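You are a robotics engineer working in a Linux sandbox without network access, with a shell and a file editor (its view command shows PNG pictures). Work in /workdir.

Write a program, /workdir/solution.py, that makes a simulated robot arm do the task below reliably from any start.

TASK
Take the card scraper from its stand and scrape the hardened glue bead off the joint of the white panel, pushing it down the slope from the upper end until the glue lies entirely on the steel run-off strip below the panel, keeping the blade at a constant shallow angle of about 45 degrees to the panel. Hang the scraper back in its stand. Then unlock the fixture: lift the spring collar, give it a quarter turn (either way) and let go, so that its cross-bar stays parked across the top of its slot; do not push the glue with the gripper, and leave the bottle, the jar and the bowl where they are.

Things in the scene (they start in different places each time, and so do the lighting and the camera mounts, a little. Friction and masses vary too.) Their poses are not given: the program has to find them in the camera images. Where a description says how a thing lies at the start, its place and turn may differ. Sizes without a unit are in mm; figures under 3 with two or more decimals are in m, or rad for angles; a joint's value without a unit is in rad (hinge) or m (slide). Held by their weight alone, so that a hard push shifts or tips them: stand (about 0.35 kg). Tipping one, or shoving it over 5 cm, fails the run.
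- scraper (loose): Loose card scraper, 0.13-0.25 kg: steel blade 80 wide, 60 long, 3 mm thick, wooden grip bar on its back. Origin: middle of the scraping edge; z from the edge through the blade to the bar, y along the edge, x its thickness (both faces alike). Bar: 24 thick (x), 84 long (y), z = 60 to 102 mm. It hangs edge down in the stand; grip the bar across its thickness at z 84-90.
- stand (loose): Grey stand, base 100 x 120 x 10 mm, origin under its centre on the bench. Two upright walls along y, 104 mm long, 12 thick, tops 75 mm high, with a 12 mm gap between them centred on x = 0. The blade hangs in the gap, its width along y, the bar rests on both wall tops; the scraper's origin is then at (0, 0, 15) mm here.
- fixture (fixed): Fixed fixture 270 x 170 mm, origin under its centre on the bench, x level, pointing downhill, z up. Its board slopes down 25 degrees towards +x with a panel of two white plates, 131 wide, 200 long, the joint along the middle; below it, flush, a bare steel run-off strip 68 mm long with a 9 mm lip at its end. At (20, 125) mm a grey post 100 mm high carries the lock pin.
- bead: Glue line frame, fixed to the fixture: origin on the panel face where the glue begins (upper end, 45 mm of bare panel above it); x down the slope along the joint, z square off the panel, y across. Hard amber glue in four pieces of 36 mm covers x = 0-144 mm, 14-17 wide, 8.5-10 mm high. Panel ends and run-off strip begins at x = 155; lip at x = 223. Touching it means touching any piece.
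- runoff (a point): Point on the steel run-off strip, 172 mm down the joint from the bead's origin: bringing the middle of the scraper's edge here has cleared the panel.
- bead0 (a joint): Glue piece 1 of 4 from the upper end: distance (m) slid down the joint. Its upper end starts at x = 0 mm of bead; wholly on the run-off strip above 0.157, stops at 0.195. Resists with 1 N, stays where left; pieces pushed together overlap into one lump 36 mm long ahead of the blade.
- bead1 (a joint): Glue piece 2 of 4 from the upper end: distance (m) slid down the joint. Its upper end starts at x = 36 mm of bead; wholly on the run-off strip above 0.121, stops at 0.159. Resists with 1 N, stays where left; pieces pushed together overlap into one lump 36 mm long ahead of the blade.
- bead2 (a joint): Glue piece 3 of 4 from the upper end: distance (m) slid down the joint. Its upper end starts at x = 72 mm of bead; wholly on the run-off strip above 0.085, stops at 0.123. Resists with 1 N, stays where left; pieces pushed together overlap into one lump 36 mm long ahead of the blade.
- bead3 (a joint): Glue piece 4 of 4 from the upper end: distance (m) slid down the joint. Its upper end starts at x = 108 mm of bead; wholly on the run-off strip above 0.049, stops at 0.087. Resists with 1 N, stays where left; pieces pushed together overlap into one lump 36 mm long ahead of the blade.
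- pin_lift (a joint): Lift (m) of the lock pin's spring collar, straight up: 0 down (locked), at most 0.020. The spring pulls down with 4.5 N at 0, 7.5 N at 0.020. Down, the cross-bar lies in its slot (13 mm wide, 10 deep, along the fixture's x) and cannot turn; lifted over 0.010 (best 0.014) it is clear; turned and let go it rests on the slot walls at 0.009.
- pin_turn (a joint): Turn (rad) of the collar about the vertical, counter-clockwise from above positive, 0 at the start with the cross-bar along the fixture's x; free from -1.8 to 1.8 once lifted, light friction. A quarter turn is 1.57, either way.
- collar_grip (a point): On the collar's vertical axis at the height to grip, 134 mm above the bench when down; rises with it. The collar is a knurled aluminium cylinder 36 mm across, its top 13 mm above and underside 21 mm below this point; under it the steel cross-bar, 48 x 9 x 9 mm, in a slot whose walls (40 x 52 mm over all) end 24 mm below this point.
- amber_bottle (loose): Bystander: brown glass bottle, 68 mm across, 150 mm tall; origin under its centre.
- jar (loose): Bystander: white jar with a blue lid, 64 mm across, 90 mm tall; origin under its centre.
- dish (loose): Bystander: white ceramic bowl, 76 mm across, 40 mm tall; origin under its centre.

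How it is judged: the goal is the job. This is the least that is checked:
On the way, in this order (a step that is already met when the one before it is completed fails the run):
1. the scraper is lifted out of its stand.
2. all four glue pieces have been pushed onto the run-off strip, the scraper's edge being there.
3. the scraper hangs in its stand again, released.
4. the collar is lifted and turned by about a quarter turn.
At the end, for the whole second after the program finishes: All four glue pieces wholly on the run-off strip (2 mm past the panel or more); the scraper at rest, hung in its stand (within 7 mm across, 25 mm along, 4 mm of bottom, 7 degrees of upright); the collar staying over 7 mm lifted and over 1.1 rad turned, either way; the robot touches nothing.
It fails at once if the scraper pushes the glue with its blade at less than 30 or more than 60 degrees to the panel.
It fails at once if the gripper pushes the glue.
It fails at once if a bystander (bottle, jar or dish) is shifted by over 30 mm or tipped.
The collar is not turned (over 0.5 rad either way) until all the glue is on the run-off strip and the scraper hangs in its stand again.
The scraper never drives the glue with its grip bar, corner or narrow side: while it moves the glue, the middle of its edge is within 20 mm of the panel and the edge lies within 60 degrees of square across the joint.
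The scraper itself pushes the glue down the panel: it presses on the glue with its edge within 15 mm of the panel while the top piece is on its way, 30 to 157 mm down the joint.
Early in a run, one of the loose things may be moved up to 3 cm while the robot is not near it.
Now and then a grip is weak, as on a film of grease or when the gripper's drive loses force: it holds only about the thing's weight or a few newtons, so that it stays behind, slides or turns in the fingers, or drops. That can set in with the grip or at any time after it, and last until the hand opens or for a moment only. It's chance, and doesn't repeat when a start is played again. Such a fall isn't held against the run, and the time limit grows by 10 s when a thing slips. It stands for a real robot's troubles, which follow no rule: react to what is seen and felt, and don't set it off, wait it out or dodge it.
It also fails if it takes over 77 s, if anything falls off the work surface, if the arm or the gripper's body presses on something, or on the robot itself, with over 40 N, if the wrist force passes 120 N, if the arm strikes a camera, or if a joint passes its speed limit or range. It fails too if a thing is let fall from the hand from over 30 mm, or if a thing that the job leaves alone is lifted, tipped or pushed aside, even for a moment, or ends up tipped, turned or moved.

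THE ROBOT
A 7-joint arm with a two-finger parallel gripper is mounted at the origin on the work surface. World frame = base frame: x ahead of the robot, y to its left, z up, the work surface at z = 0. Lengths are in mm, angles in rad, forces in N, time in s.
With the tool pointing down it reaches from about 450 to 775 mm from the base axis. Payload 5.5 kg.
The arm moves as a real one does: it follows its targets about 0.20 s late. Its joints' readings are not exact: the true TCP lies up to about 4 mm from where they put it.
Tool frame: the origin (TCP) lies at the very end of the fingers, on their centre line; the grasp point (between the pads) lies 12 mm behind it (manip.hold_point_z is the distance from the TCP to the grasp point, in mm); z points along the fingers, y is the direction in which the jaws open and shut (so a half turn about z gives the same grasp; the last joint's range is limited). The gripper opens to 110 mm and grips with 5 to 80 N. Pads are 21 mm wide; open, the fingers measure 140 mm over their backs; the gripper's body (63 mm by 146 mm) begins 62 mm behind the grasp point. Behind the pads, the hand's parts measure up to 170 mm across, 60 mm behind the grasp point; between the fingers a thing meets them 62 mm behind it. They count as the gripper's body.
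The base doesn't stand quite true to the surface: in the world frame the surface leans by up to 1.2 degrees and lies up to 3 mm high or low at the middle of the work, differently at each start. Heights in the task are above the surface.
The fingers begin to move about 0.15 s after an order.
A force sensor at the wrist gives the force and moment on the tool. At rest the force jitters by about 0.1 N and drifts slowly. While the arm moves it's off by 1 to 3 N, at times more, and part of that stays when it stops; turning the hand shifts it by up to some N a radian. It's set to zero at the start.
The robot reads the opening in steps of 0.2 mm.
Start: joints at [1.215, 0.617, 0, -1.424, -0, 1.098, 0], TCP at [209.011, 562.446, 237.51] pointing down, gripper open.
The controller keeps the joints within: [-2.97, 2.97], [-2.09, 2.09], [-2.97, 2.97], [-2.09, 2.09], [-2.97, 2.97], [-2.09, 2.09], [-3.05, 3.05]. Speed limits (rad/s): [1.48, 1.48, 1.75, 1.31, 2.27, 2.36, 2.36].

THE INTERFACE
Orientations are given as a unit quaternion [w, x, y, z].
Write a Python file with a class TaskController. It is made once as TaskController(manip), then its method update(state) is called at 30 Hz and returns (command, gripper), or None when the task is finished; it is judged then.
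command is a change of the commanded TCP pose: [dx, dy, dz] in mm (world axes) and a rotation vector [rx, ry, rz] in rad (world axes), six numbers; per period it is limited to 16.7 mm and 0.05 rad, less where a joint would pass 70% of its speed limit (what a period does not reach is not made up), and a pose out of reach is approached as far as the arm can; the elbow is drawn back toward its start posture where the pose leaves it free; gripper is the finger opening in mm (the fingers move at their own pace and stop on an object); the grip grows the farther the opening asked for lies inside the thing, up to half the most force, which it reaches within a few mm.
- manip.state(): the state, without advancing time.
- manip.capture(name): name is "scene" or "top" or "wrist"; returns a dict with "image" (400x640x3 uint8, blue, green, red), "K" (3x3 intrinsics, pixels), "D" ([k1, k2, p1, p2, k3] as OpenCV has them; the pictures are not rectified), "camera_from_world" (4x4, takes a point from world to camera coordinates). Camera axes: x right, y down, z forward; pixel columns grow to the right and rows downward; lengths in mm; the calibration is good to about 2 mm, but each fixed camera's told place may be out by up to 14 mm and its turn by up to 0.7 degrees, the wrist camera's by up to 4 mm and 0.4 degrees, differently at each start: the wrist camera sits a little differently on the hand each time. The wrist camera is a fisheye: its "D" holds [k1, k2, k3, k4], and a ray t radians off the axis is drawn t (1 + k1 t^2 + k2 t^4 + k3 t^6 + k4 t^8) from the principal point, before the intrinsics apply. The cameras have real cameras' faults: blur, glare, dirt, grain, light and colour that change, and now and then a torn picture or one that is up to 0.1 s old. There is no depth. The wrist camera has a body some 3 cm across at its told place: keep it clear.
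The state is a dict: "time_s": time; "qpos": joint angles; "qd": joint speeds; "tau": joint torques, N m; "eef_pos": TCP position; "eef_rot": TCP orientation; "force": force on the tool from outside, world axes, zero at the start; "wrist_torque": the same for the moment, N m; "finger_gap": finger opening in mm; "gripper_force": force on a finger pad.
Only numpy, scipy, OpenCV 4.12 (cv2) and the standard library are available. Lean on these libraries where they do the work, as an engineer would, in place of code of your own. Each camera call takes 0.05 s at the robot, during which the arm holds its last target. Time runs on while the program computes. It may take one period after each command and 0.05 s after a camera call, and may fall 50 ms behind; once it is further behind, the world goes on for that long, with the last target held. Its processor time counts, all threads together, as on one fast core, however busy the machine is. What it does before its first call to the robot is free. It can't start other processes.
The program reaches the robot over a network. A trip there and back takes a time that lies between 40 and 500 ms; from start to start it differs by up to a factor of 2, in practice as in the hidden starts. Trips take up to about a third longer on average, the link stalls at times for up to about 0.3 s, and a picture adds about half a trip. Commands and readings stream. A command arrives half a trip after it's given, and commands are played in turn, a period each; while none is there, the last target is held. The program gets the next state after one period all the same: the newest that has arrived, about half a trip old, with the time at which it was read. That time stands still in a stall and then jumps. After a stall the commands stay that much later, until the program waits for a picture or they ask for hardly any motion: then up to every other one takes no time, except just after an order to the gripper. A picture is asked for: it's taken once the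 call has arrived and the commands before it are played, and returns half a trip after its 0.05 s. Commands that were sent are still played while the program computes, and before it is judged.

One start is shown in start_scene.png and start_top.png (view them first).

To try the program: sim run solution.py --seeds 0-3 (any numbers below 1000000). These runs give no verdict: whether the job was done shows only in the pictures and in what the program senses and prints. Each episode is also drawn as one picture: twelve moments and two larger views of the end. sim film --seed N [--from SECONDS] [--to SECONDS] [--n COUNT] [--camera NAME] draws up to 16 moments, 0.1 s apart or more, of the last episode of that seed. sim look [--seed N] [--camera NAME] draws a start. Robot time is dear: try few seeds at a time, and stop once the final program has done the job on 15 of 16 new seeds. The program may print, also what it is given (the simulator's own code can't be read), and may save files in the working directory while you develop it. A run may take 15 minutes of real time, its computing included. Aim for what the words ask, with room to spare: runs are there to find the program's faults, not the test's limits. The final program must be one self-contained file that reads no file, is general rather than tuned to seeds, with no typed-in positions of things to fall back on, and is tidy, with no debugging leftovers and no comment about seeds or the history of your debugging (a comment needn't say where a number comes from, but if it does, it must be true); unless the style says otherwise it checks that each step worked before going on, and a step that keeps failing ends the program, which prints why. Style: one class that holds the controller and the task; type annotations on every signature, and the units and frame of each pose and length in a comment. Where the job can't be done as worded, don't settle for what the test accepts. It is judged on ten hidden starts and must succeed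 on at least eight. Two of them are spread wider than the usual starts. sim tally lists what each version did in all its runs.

View /workdir/start_scene.png

View /workdir/start_top.png

```bash
cd /workdir; ls -la; sim --help; sim run --help; sim look --help; sim film --help; nproc; python3 -V
```

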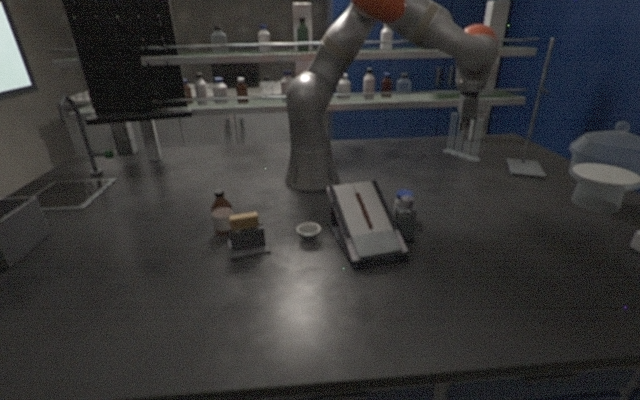

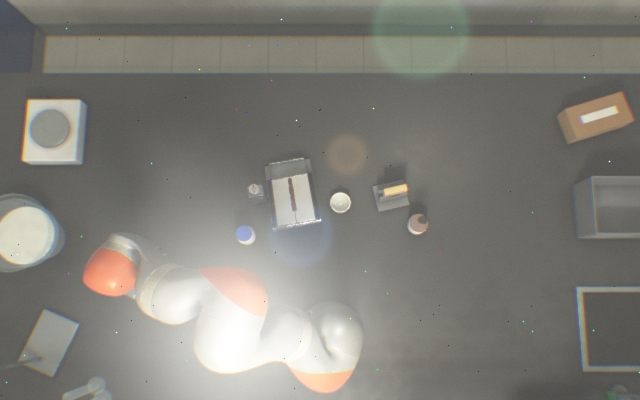

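```text
total 748
drwxr-xr-x  3 agent agent   4096 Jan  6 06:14 .
drwxr-xr-x 23 root  root    4096 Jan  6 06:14 ..
drwxr-xr-x  2 agent agent   4096 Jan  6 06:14 pics
-rw-r--r--  1 agent agent 459455 Jan  1  1970 start_scene.png
-rw-r--r--  1 agent agent 290513 Jan  1  1970 start_top.png
usage: sim [-h] {run,look,film,tally} ...

positional arguments:
  {run,look,film,tally}

options:
  -h, --help            show this help message and exit
usage: sim run [-h] [--seeds SEEDS] [--film] program

positional arguments:
  program

options:
  -h, --help     show this help message and exit
  --seeds SEEDS
  --film
usage: sim look [-h] [--seed SEED] [--camera CAMERA]

options:
  -h, --help       show this help message and exit
  --seed SEED
  --camera CAMERA
usage: sim film [-h] [--seed SEED] [--from START] [--to STOP] [--n N]
                [--camera CAMERA]

options:
  -h, --help       show this help message and exit
  --seed SEED
  --from START
  --to STOP
  --n N
  --camera CAMERA
4
Python 3.13.15
```

```bash
cd /workdir; for s in 0 1 2 3 4 5; do sim look --seed $s --camera top; done; sim look --seed 0 --camera wrist; sim look --seed 0; ls -la pics; sim tally
```

```text
picture: /workdir/pics/look_1.png
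picture: /workdir/pics/look_2.png
picture: /workdir/pics/look_3.png
picture: /workdir/pics/look_4.png
picture: /workdir/pics/look_5.png
picture: /workdir/pics/look_6.png
picture: /workdir/pics/look_7.png
picture: /workdir/pics/look_8.png
total 2736
drwxr-xr-x 2 agent agent   4096 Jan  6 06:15 .
drwxr-xr-x 3 agent agent   4096 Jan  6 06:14 ..
-rw-r--r-- 1 agent agent 297527 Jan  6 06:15 look_1.png
-rw-r--r-- 1 agent agent 299968 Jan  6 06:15 look_2.png
-rw-r--r-- 1 agent agent 416895 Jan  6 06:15 look_3.png
-rw-r--r-- 1 agent agent 327219 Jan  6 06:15 look_4.png
-rw-r--r-- 1 agent agent 305851 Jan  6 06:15 look_5.png
-rw-r--r-- 1 agent agent 294041 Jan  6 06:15 look_6.png
-rw-r--r-- 1 agent agent 391796 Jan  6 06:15 look_7.png
-rw-r--r-- 1 agent agent 449838 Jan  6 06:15 look_8.png
no runs yet
```

```bash
cd /workdir; python3 -c "
import cv2,numpy as np
I=[cv2.imread(f'pics/look_{i}.png') for i in range(1,9)]
print([i.shape for i in I])
cv2.imwrite('m.png',np.vstack([np.hstack(I[i:i+2]) for i in (0,2,4,6)]))"; python3 -c "import matplotlib" ; pip list 2>/dev/null
```

View /workdir/m.png

```text
[(400, 640, 3), (400, 640, 3), (400, 640, 3), (400, 640, 3), (400, 640, 3), (400, 640, 3), (400, 640, 3), (400, 640, 3)]
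Traceback (most recent call last):
  File "<string>", line 1, in <module>
    import matplotlib
ModuleNotFoundError: No module named 'matplotlib'
```

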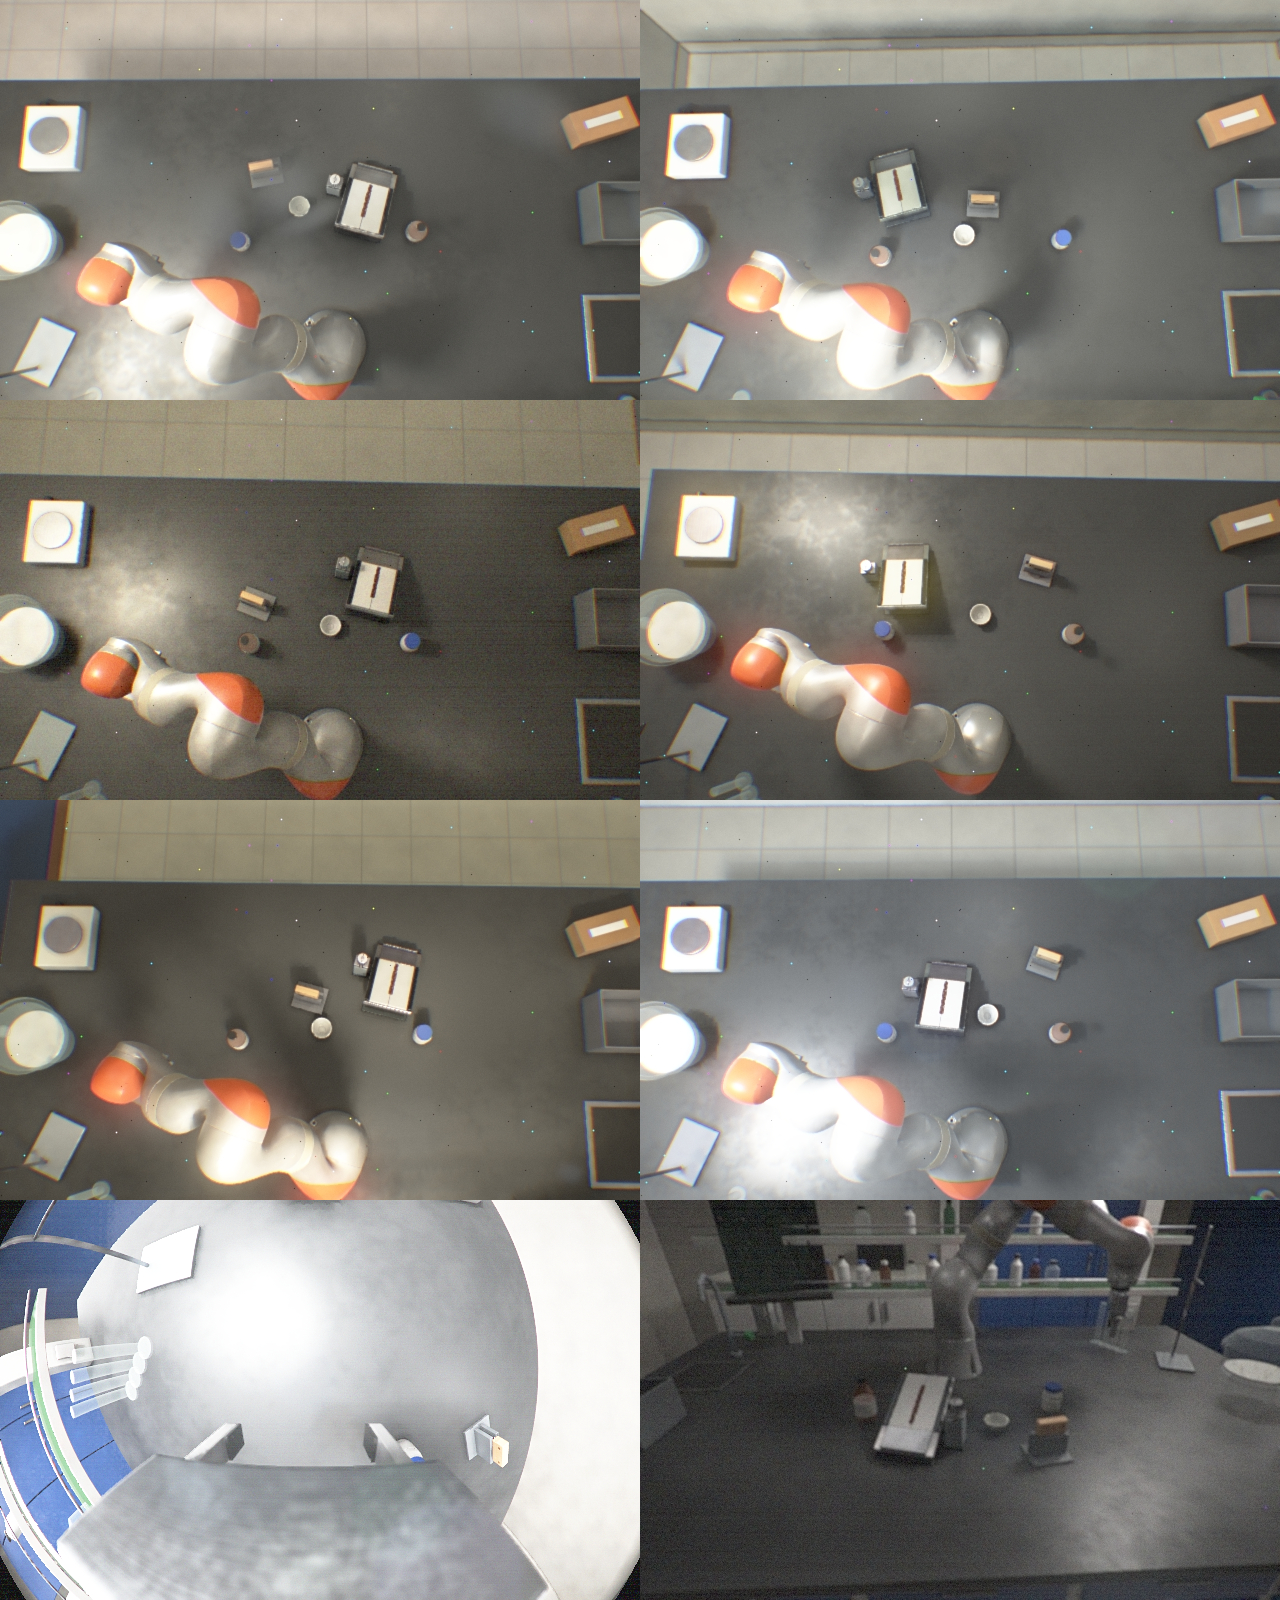

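```bash
mkdir -p /workdir/dev /workdir/data; cd /workdir; cat > dev/probe0.py <<'E'
import numpy as np, pickle, time, cv2
from scipy.spatial.transform import Rotation as Rot
def R_of(q): return Rot.from_quat([q[1],q[2],q[3],q[0]]).as_matrix()
class TaskController:
    def __init__(s,m):
        s.m=m; s.log=[]; s.pics=[]; s.g=110; st=m.state(); print(st, m.hold_point_z, [a for a in dir(m) if a[0]!='_'])
        s.p=np.array(st['eef_pos'],float); s.R=R_of(st['eef_rot']); s.gen=s.run()
    def update(s,st):
        s.st=st; s.log.append((dict(st),s.p.copy(),s.R.copy(),s.g))
        try: return next(s.gen),s.g
        except StopIteration:
            pickle.dump((s.log,s.pics),open('/workdir/data/probe0.pkl','wb')); return None
    def move(s,p,R,T):
        p0,R0=s.p.copy(),s.R.copy(); rv=Rot.from_matrix(R@R0.T).as_rotvec(); n=int(T*30); a0=0
        for i in range(1,n+1):
            u=i/n; a=u*u*(3-2*u); d=np.r_[(p-p0)*(a-a0),rv*(a-a0)]; a0=a
            s.p=s.p+d[:3]; s.R=Rot.from_rotvec(d[3:]).as_matrix()@s.R
            yield d
    def wait(s,T):
        for i in range(int(T*30)): yield np.zeros(6)
    def cap(s,n):
        t=s.m.state()['time_s']; c=s.m.capture(n); st=s.m.state(); s.pics.append((n,c,st)); print(n,t,st['time_s'],st['eef_pos'],s.p)
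    def run(s):
        for n in('top','scene','wrist'):
            s.cap(n); c=s.pics[-1][1]; print(c['K'],c['D'],np.linalg.inv(c['camera_from_world']))
        print(s.R)
        R0=s.R.copy()
        def Rz(a): return Rot.from_rotvec([0,0,a-1.215]).as_matrix()@R0
        for p,a,g in [([560,150,330],0,110),([560,-120,330],0,60),([560,-120,260],0,30),([620,-120,300],1.57,0),([620,200,300],1.57,60),([620,200,200],1.57,110),([620,200,220],0,110)]:
            s.g=g
            yield from s.move(np.array(p,float),Rz(a),2.5)
            yield from s.wait(1.0)
            s.cap('wrist')
E
sim run dev/probe0.py --seeds 0
```

```text
seed 0: ran (27.31 s)
  peaks (forces smoothed over 0.04 s; joint_speed as a share of its limit): {'wrist_N': 1.64, 'joint_speed': 0.37}
  printed:
    {'time_s': 0.0, 'qpos': array([ 1.21498082e+00,  6.17289477e-01,  3.66906051e-05, -1.42439218e+00,
           -6.91675927e-08,  1.09825148e+00,  3.61518514e-05]), 'qd': array([-0.00119346, -0.00069091, -0.00084442, -0.00035205,  0.00024787,
            0.00143797, -0.00012555]), 'tau': array([-3.10660139e-01, -6.03438443e+01, -6.00237025e-01,  2.44941117e+01,
           -6.50004752e-01,  5.62415542e-02,  3.51713975e-02]), 'eef_pos': array([209.00923187, 562.46659586, 237.51937333]), 'eef_rot': array([ 6.75244756e-04, -5.70805929e-01,  8.21084589e-01,  4.82351818e-04]), 'force': array([0., 0., 0.]), 'wrist_torque': array([-0.00374321, -0.00242125, -0.00563038]), 'gripper_force': 0.0, 'finger_gap': 110.592} 12.5 ['IKError', 'capture', 'hold_point_z', 'state']
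    top 0.0 0.1083 [208.99031709 562.45660711 237.49387035] [209.00923187 562.46659586 237.51937333]
    [[504.22222222   0.         333.5       ]
     [  0.         504.22222222 211.38888889]
     [  0.           0.           1.        ]] [-0.0024  0.      0.      0.      0.    ] [[-1.29955749e-02 -9.84645903e-01  1.74079179e-01  1.56872330e+02]
     [-9.99851689e-01  1.47639218e-02  8.86715827e-03 -2.65808987e+01]
     [-1.13011025e-02 -1.73938127e-01 -9.84691735e-01  1.83854611e+03]
     [ 0.00000000e+00  0.00000000e+00  0.00000000e+00  1.00000000e+00]]
    scene 0.1083 0.25 [209.02571608 562.44894059 237.51412542] [209.00923187 562.46659586 237.51937333]
    [[358.16666667   0.         320.33333333]
     [  0.         358.         199.83333333]
     [  0.           0.           1.        ]] [-0.028   0.0185  0.      0.      0.    ] [[ 5.81940188e-02  4.69967982e-01 -8.80763051e-01  1.42895925e+03]
     [ 9.98060068e-01 -7.83511857e-03  6.17633442e-02 -6.35518460e+01]
     [ 2.21259113e-02 -8.82648688e-01 -4.69512233e-01  6.32285517e+02]
     [ 0.00000000e+00  0.00000000e+00  0.00000000e+00  1.00000000e+00]]
    wrist 0.25 0.3833 [209.0068981  562.45767199 237.50651156] [209.00923187 562.46659586 237.51937333]
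    [[172.96666667   0.         319.5       ]
     [  0.         172.96666667 199.5       ]
     [  0.           0.           1.        ]] [ 0.1158 -0.0274  0.      0.    ] [[ 9.37691967e-01 -3.35275434e-01 -9.12368265e-02  2.49044706e+02]
     [-3.47467228e-01 -9.04373972e-01 -2.47738258e-01  6.18713070e+02]
     [ 5.48340552e-04  2.64003981e-01 -9.64521434e-01  3.74904552e+02]
     [ 0.00000000e+00  0.00000000e+00  0.00000000e+00  1.00000000e+00]]
    [[-3.48360271e-01 -9.37360555e-01  5.58207573e-04]
     [-9.37359252e-01  3.48360718e-01  1.56297071e-03]
     [-1.65952468e-03  2.12358676e-05 -9.99998623e-01]]
    wrist 3.8833 4.0167 [559.98803187 150.01312379 329.96793063] [560. 150. 330.]
    wrist 7.5167 7.6583 [ 559.98774499 -120.03242388  329.97884071] [ 560. -120.  330.]
    wrist 11.1583 11.3417 [ 559.98972815 -120.02260472  259.96867064] [ 560. -120.  260.]
    wrist 14.8417 14.9833 [ 620.0007337  -120.01216987  300.01447289] [ 620. -120.  300.]
    wrist 18.4833 18.7 [620.01745159 199.98275414 299.99160753] [620. 200. 300.]
    wrist 22.2 22.3417 [619.97832447 199.98759904 199.97870164] [620. 200. 200.]
    wrist 25.8417 25.9833 [619.99271218 199.98785751 219.97880024] [620. 200. 220.]
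seed 0 drawn, picture: /workdir/pics/film_1_0.png
1 run
```

```bash
cd /workdir; cat > dev/v0.py <<'E'
import pickle,cv2,numpy as np
from scipy.spatial.transform import Rotation as Rot
np.set_printoptions(precision=3,suppress=True)
def R_of(q): return Rot.from_quat([q[1],q[2],q[3],q[0]]).as_matrix()
log,pics=pickle.load(open('data/probe0.pkl','rb'))
W=[p for p in pics if p[0]=='wrist']
for n,c,st in W:
    T=np.eye(4);T[:3,:3]=R_of(st['eef_rot']);T[:3,3]=st['eef_pos']
    print(np.linalg.inv(c['camera_from_world']@T)[:3].ravel(),st['finger_gap'],st['force'])
I=[p[1]['image'] for p in W]
cv2.imwrite('m.png',np.vstack([np.hstack(I[i:i+2]) for i in (0,2,4,6)]))
for st,p,R,g in log[:220:5]: print(round(st['time_s'],3),st['eef_pos'],p,st['force'],st['finger_gap'],g)
E
python3 dev/v0.py
```

View /workdir/m.png

```text
[  -0.001    0.964    0.266  -66.898   -1.      -0.001   -0.001  -17.938
   -0.001   -0.266    0.964 -137.291] 110.592 [ 0.022 -0.027 -0.093]
[  -0.001    0.964    0.266  -66.915   -1.      -0.001   -0.001  -17.968
   -0.001   -0.266    0.964 -137.302] 109.944 [ 1.45  -1.583 -0.151]
[  -0.001    0.964    0.265  -66.914   -1.      -0.001   -0.001  -17.913
   -0.001   -0.265    0.964 -137.301] 60.047999999999995 [ 1.665 -1.356 -0.098]
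[  -0.001    0.964    0.265  -66.912   -1.      -0.001   -0.001  -17.921
   -0.001   -0.265    0.964 -137.314] 30.023999999999997 [ 1.799 -1.576  0.079]
[  -0.001    0.964    0.266  -66.899   -1.      -0.001   -0.001  -17.93
   -0.001   -0.266    0.964 -137.258] 0.432 [-1.046  0.19  -0.075]
[  -0.001    0.964    0.266  -66.907   -1.      -0.001   -0.001  -17.917
   -0.001   -0.266    0.964 -137.284] 60.047999999999995 [-0.639  0.102  0.044]
[  -0.001    0.964    0.266  -66.897   -1.      -0.001   -0.001  -17.942
   -0.001   -0.266    0.964 -137.303] 109.944 [-0.61   0.453  0.107]
[  -0.001    0.964    0.266  -66.912   -1.      -0.001   -0.001  -17.938
   -0.001   -0.266    0.964 -137.293] 109.944 [ 1.775 -1.558 -0.029]
0.0 [209.009 562.467 237.519] [209.009 562.467 237.519] [0. 0. 0.] 110.592 110
0.55 [209.113 562.342 237.536] [213.481 557.211 238.698] [-0.286  0.229 -0.255] 110.592 110
0.717 [211.769 559.1   238.22 ] [226.065 542.424 242.013] [-1.202  0.439 -0.321] 109.944 110
0.883 [221.035 548.396 240.681] [245.512 519.57  247.137] [-1.304  0.304 -0.626] 109.944 110
1.05 [237.37  529.589 244.943] [270.576 490.117 253.741] [-0.497  0.916  0.085] 109.944 110
1.217 [259.853 503.657 250.869] [300.007 455.531 261.496] [ 0.956  0.977 -1.149] 109.944 110
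1.383 [287.288 471.872 258.044] [332.558 417.278 270.073] [0.827 1.936 0.058] 109.944 110
1.55 [318.421 435.749 266.171] [366.981 376.826 279.143] [0.204 1.042 0.256] 109.944 110
1.717 [351.895 396.729 274.915] [402.028 335.641 288.377] [ 1.393  1.537 -0.273] 109.944 110
1.883 [386.514 356.221 283.96 ] [436.451 295.188 297.447] [ 1.722 -0.775 -0.547] 109.944 110
2.05 [420.987 315.729 293.016] [469.002 256.936 306.024] [ 3.107 -0.451  0.249] 109.944 110
2.217 [454.117 276.648 301.764] [498.434 222.35  313.778] [ 0.248 -2.133  0.472] 109.944 110
2.383 [484.701 240.414 309.888] [523.497 192.897 320.382] [ 1.103 -2.294 -0.84 ] 109.944 110
2.55 [511.483 208.543 317.031] [542.944 170.043 325.506] [ 1.797 -1.768  0.068] 109.944 110
2.717 [533.252 182.485 322.821] [555.528 155.255 328.822] [ 2.674 -0.598 -1.202] 109.944 110
2.883 [548.749 163.826 326.958] [560. 150. 330.] [ 2.46  -3.202  0.228] 109.944 110
3.05 [556.869 153.844 329.135] [560. 150. 330.] [ 2.253 -2.656  0.467] 109.944 110
3.217 [559.283 150.874 329.784] [560. 150. 330.] [ 1.818 -2.173  0.11 ] 109.944 110
3.383 [559.851 150.151 329.926] [560. 150. 330.] [ 1.648 -1.772 -0.229] 109.944 110
3.55 [559.971 150.018 329.981] [560. 150. 330.] [ 1.686 -1.743 -0.046] 109.944 110
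3.717 [560.003 150.004 329.988] [560. 150. 330.] [ 1.547 -1.524 -0.151] 109.944 110
3.883 [559.999 149.965 329.99 ] [560. 150. 330.] [ 1.587 -1.701 -0.063] 109.944 110
4.183 [559.988 149.929 329.983] [560.   146.56 330.  ] [ 1.606 -1.627 -0.171] 109.944 60
4.35 [559.987 147.822 329.973] [560.   136.88 330.  ] [ 1.686 -1.487 -0.48 ] 74.95199999999998 60
4.517 [560.022 140.747 329.983] [560.   121.92 330.  ] [ 1.832 -1.105 -0.385] 60.48 60
4.683 [560.073 128.371 329.985] [560.   102.64 330.  ] [ 1.334 -2.346  0.397] 60.047999999999995 60
4.85 [560.131 111.253 329.989] [560.  80. 330.] [ 1.915 -1.969 -0.411] 60.047999999999995 60
5.017 [560.227  90.38  329.995] [560.    54.96 330.  ] [ 2.3   -2.02  -0.284] 60.047999999999995 60
5.183 [560.266  66.626 329.999] [560.    28.48 330.  ] [ 1.605 -2.977 -0.645] 60.047999999999995 60
5.342 [560.315  42.3   329.97 ] [560.     1.52 330.  ] [ 1.76  -1.507  0.158] 60.047999999999995 60
5.517 [560.343  14.414 330.   ] [560.   -24.96 330.  ] [ 0.928 -2.462  1.087] 60.047999999999995 60
5.683 [560.343 -12.143 330.01 ] [560. -50. 330.] [ 2.382 -1.04   0.956] 60.047999999999995 60
5.85 [560.327 -37.73  329.987] [560.   -72.64 330.  ] [ 2.031 -2.156 -0.26 ] 60.047999999999995 60
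6.017 [560.275 -61.373 329.968] [560.   -91.92 330.  ] [ 1.699 -1.591  0.391] 60.047999999999995 60
6.183 [560.212 -82.124 329.994] [ 560.   -106.88  330.  ] [ 1.453 -2.081  0.801] 60.047999999999995 60
6.35 [560.156 -99.059 329.997] [ 560.   -116.56  330.  ] [ 1.447 -2.204  0.514] 60.047999999999995 60
6.517 [ 560.063 -111.161  329.987] [ 560. -120.  330.] [ 0.922 -2.689 -0.384] 60.047999999999995 60
6.683 [ 560.014 -117.533  329.984] [ 560. -120.  330.] [ 2.305 -2.003  0.149] 60.047999999999995 60
6.85 [ 559.996 -119.47   329.995] [ 560. -120.  330.] [ 1.933 -1.654  0.083] 60.047999999999995 60
7.017 [ 560.002 -119.914  329.992] [ 560. -120.  330.] [ 1.561 -1.463 -0.026] 60.047999999999995 60
7.183 [ 560.    -120.018  329.974] [ 560. -120.  330.] [ 1.477 -1.371 -0.022] 60.047999999999995 60
7.35 [ 560.002 -120.019  329.982] [ 560. -120.  330.] [ 1.731 -1.283  0.008] 60.047999999999995 60
7.517 [ 559.987 -120.017  329.974] [ 560. -120.  330.] [ 1.666 -1.509 -0.108] 60.047999999999995 60
7.825 [ 560.021 -120.02   329.975] [ 560.    -120.     329.108] [ 1.647 -1.426 -0.103] 60.047999999999995 30
```

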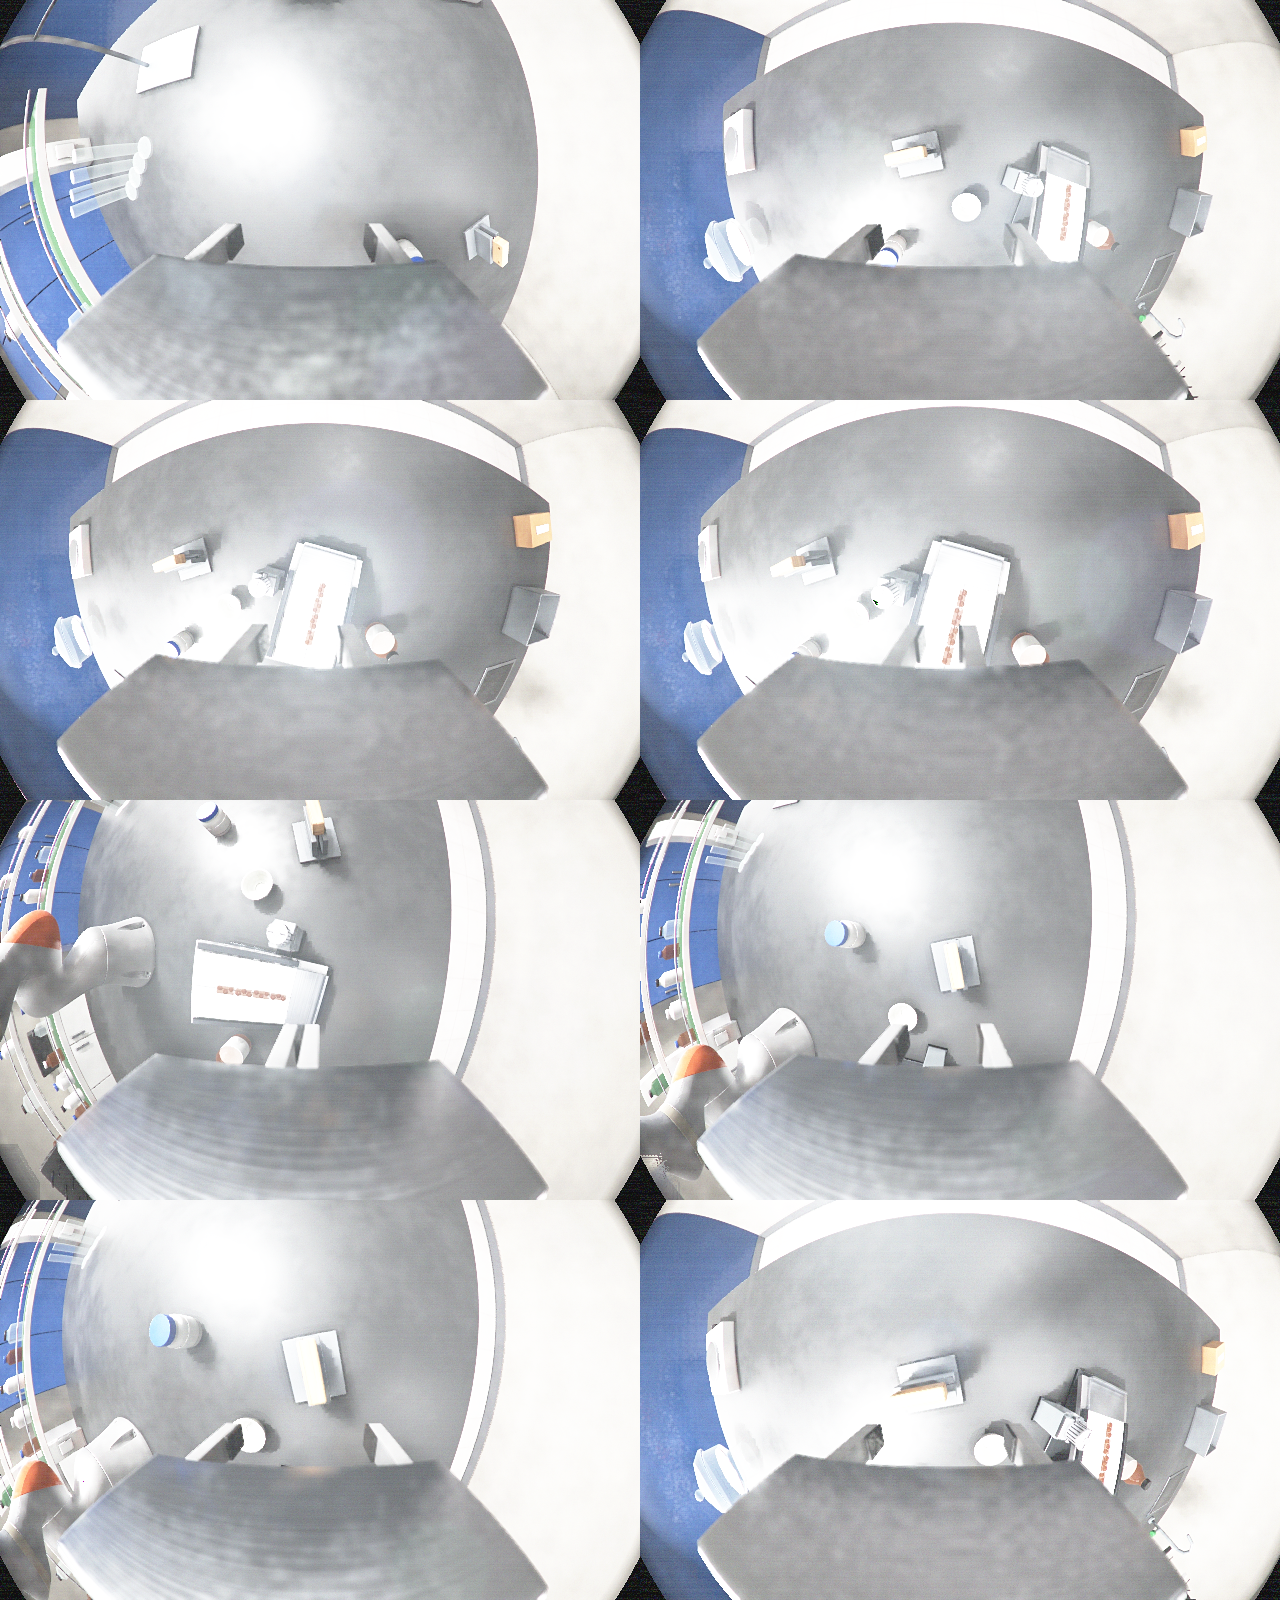

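```bash
cd /workdir; cat > dev/v1.py <<'E'
import pickle,cv2,numpy as np
log,pics=pickle.load(open('data/probe0.pkl','rb'))
W=[p[1]['image'] for p in pics if p[0]=='wrist']
def z(I,x,y,g=2.5): return (255*(cv2.resize(I[y:y+150,x:x+200],None,fx=4,fy=4,interpolation=cv2.INTER_CUBIC)/255.)**g).astype(np.uint8)
cv2.imwrite('m.png',np.vstack([np.hstack([z(W[4],170,100),z(W[3],200,125)]),np.hstack([z(W[6],210,115),z(W[7],220,130)]),np.hstack([z(W[7],340,150),z(W[5],220,115)])]))
E
python3 dev/v1.py
```

View /workdir/m.png

View /workdir/pics/film_1_0.png

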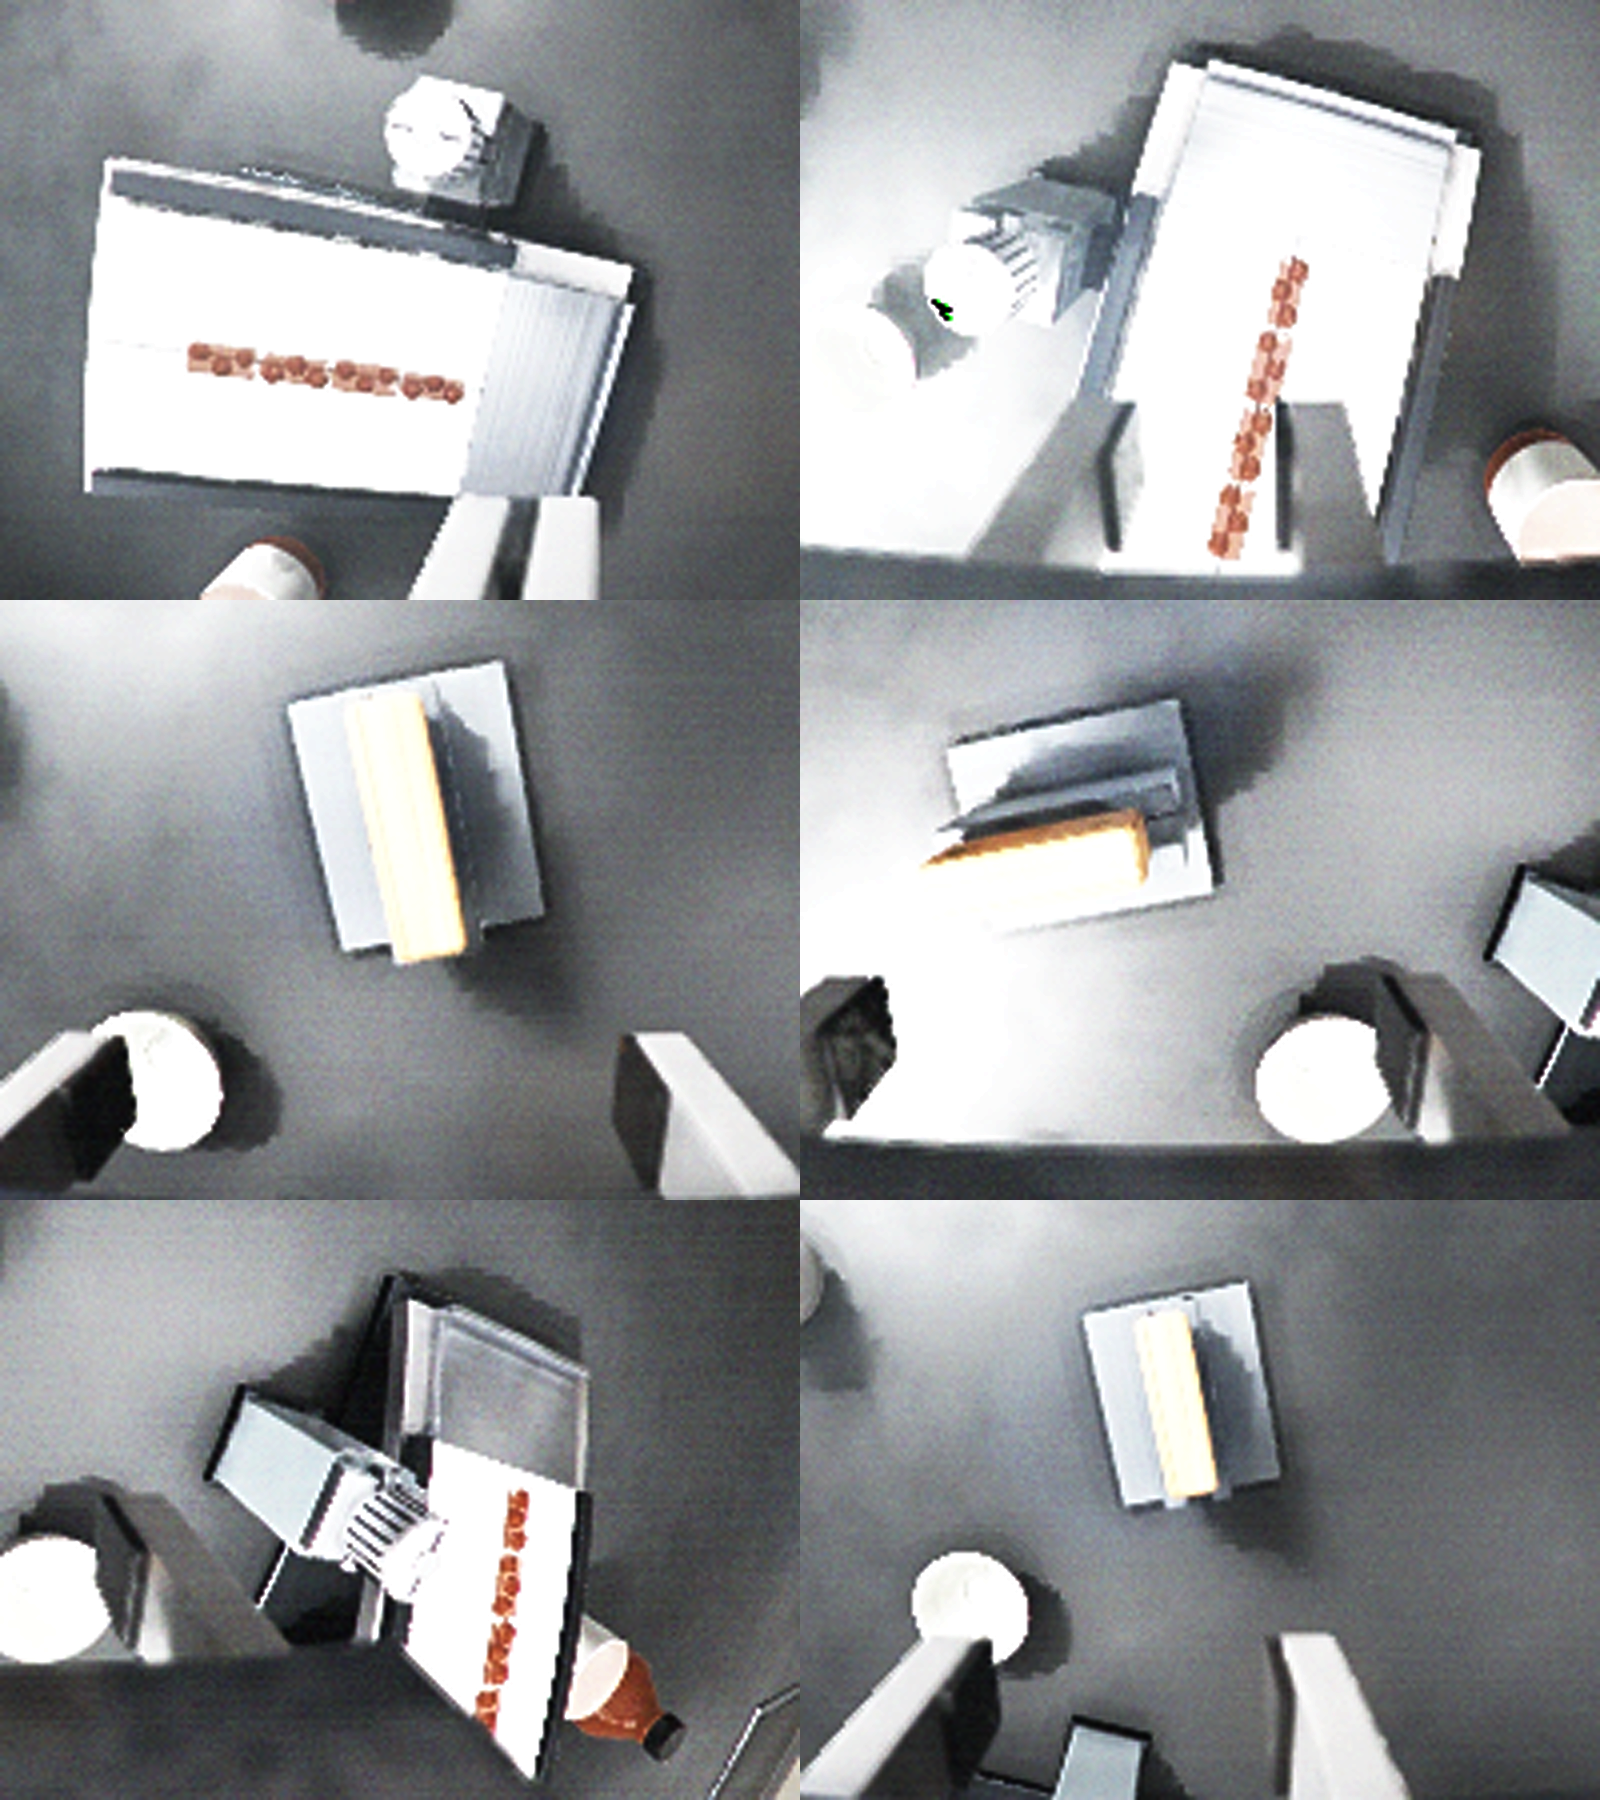

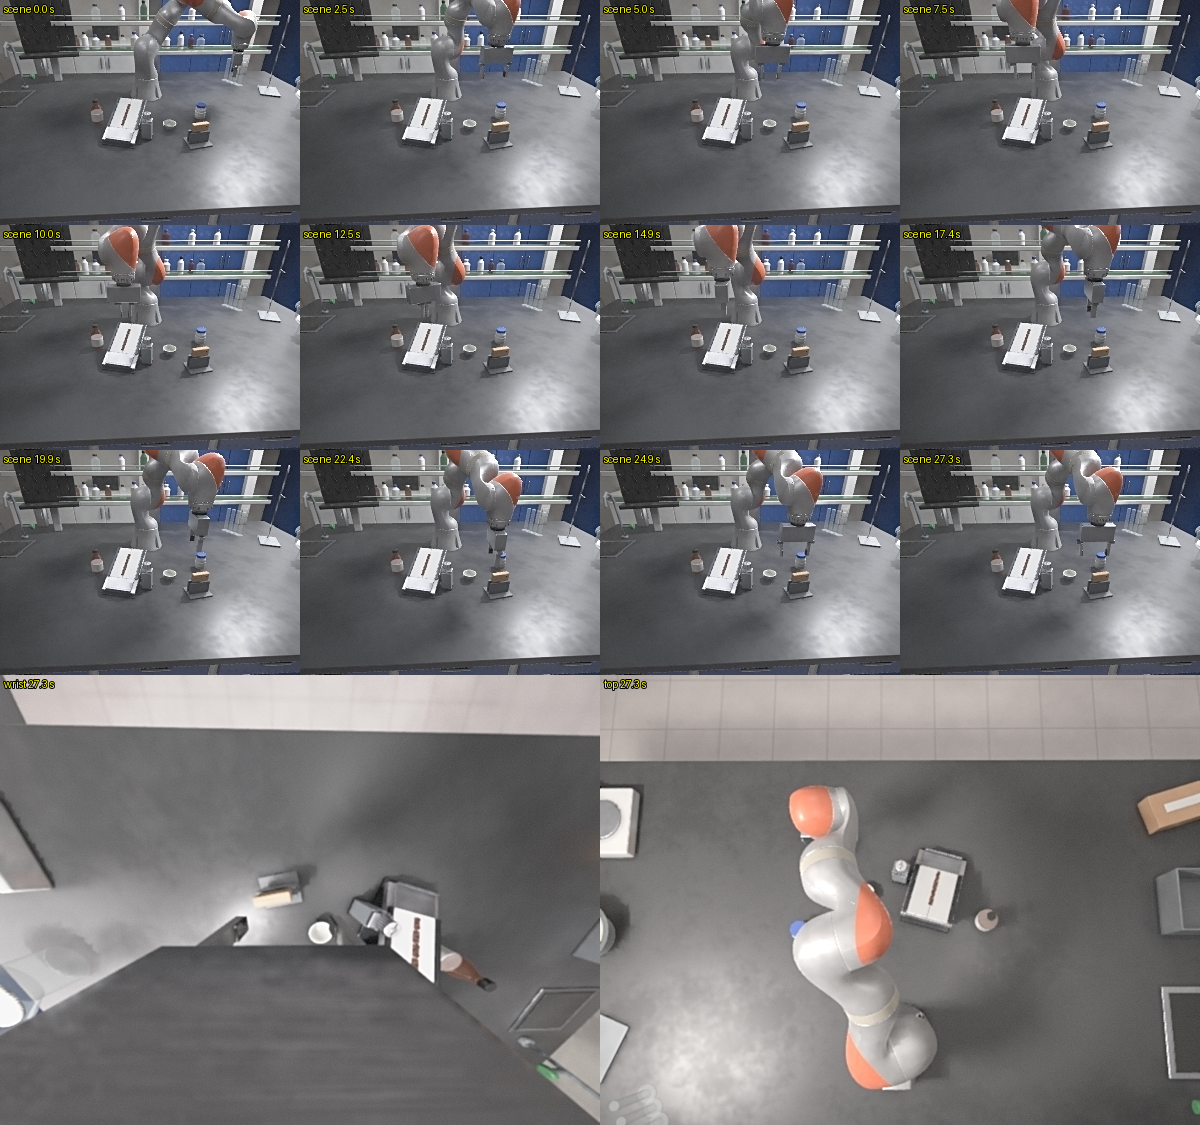

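```bash
cd /workdir; cat > dev/lib.py <<'E'
import pickle,cv2,numpy as np
from scipy.spatial.transform import Rotation as Rot
np.set_printoptions(precision=2,suppress=True,linewidth=160)
def R_of(q): return Rot.from_quat([q[1],q[2],q[3],q[0]]).as_matrix()
def ray(c,uv):
    uv=np.array(uv,float).reshape(1,1,2)
    n=(cv2.fisheye.undistortPoints if len(c['D'])==4 else cv2.undistortPoints)(uv,c['K'],np.array(c['D'],float)).ravel()
    T=np.linalg.inv(c['camera_from_world']); d=T[:3,:3]@np.r_[n,1]; return T[:3,3],d/np.linalg.norm(d)
def tri(obs):
    A=0;b=0
    for c,uv in obs:
        o,d=ray(c,uv); M=np.eye(3)-np.outer(d,d); A=A+M; b=b+M@o
    return np.linalg.solve(A,b)
def onz(c,uv,z):
    o,d=ray(c,uv); return o+d*(z-o[2])/d[2]
E
cat > dev/v2.py <<'E'
from lib import *
log,pics=pickle.load(open('data/probe0.pkl','rb'))
W=[p[1] for p in pics if p[0]=='wrist']
a=lambda x,y:(W[4],(170+x/4-.375,100+y/4-.375))
b=lambda x,y:(W[3],(200+(x-800)/4-.375,125+y/4-.375))
c=lambda x,y:(W[7],(340+x/4-.375,150+(y-1200)/4-.375))
print('panel low L',tri([a(512,268),b(1160,197),c(433,1437)]))
print('panel low R',tri([a(462,493),b(1433,275),c(577,1492)]))
print('bead end',tri([a(463,393),b(1298,258),c(520,1490)]))
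print('collar',tri([a(430,135),b(968,290),c(415,1560)]))
print('bead start',onz(*a(188,355),105))
d=lambda x,y:(W[6],(210+x/4-.375,115+(y-600)/4-.375))
for p in[(348,700),(420,692),(466,950),(395,962)]: print(onz(*d(*p),102))
for p in[(290,703),(500,662),(542,915),(342,950)]: print(onz(*d(*p),10))
E
python3 dev/v2.py
```

```text
panel low L [588.64 -81.09  66.12]
panel low R [ 550.89 -214.52   61.49]
bead end [ 559.92 -147.79   73.44]
collar [563.65 -16.92 143.99]
bead start [ 419.12 -119.76  105.  ]
[607.78 284.52 102.  ]
[631.67 286.87 102.  ]
[647.51 198.37 102.  ]
[622.26 193.91 102.  ]
[568.78 290.84  10.  ]
[665.84 308.7   10.  ]
[688.23 189.45  10.  ]
[589.93 171.66  10.  ]
```

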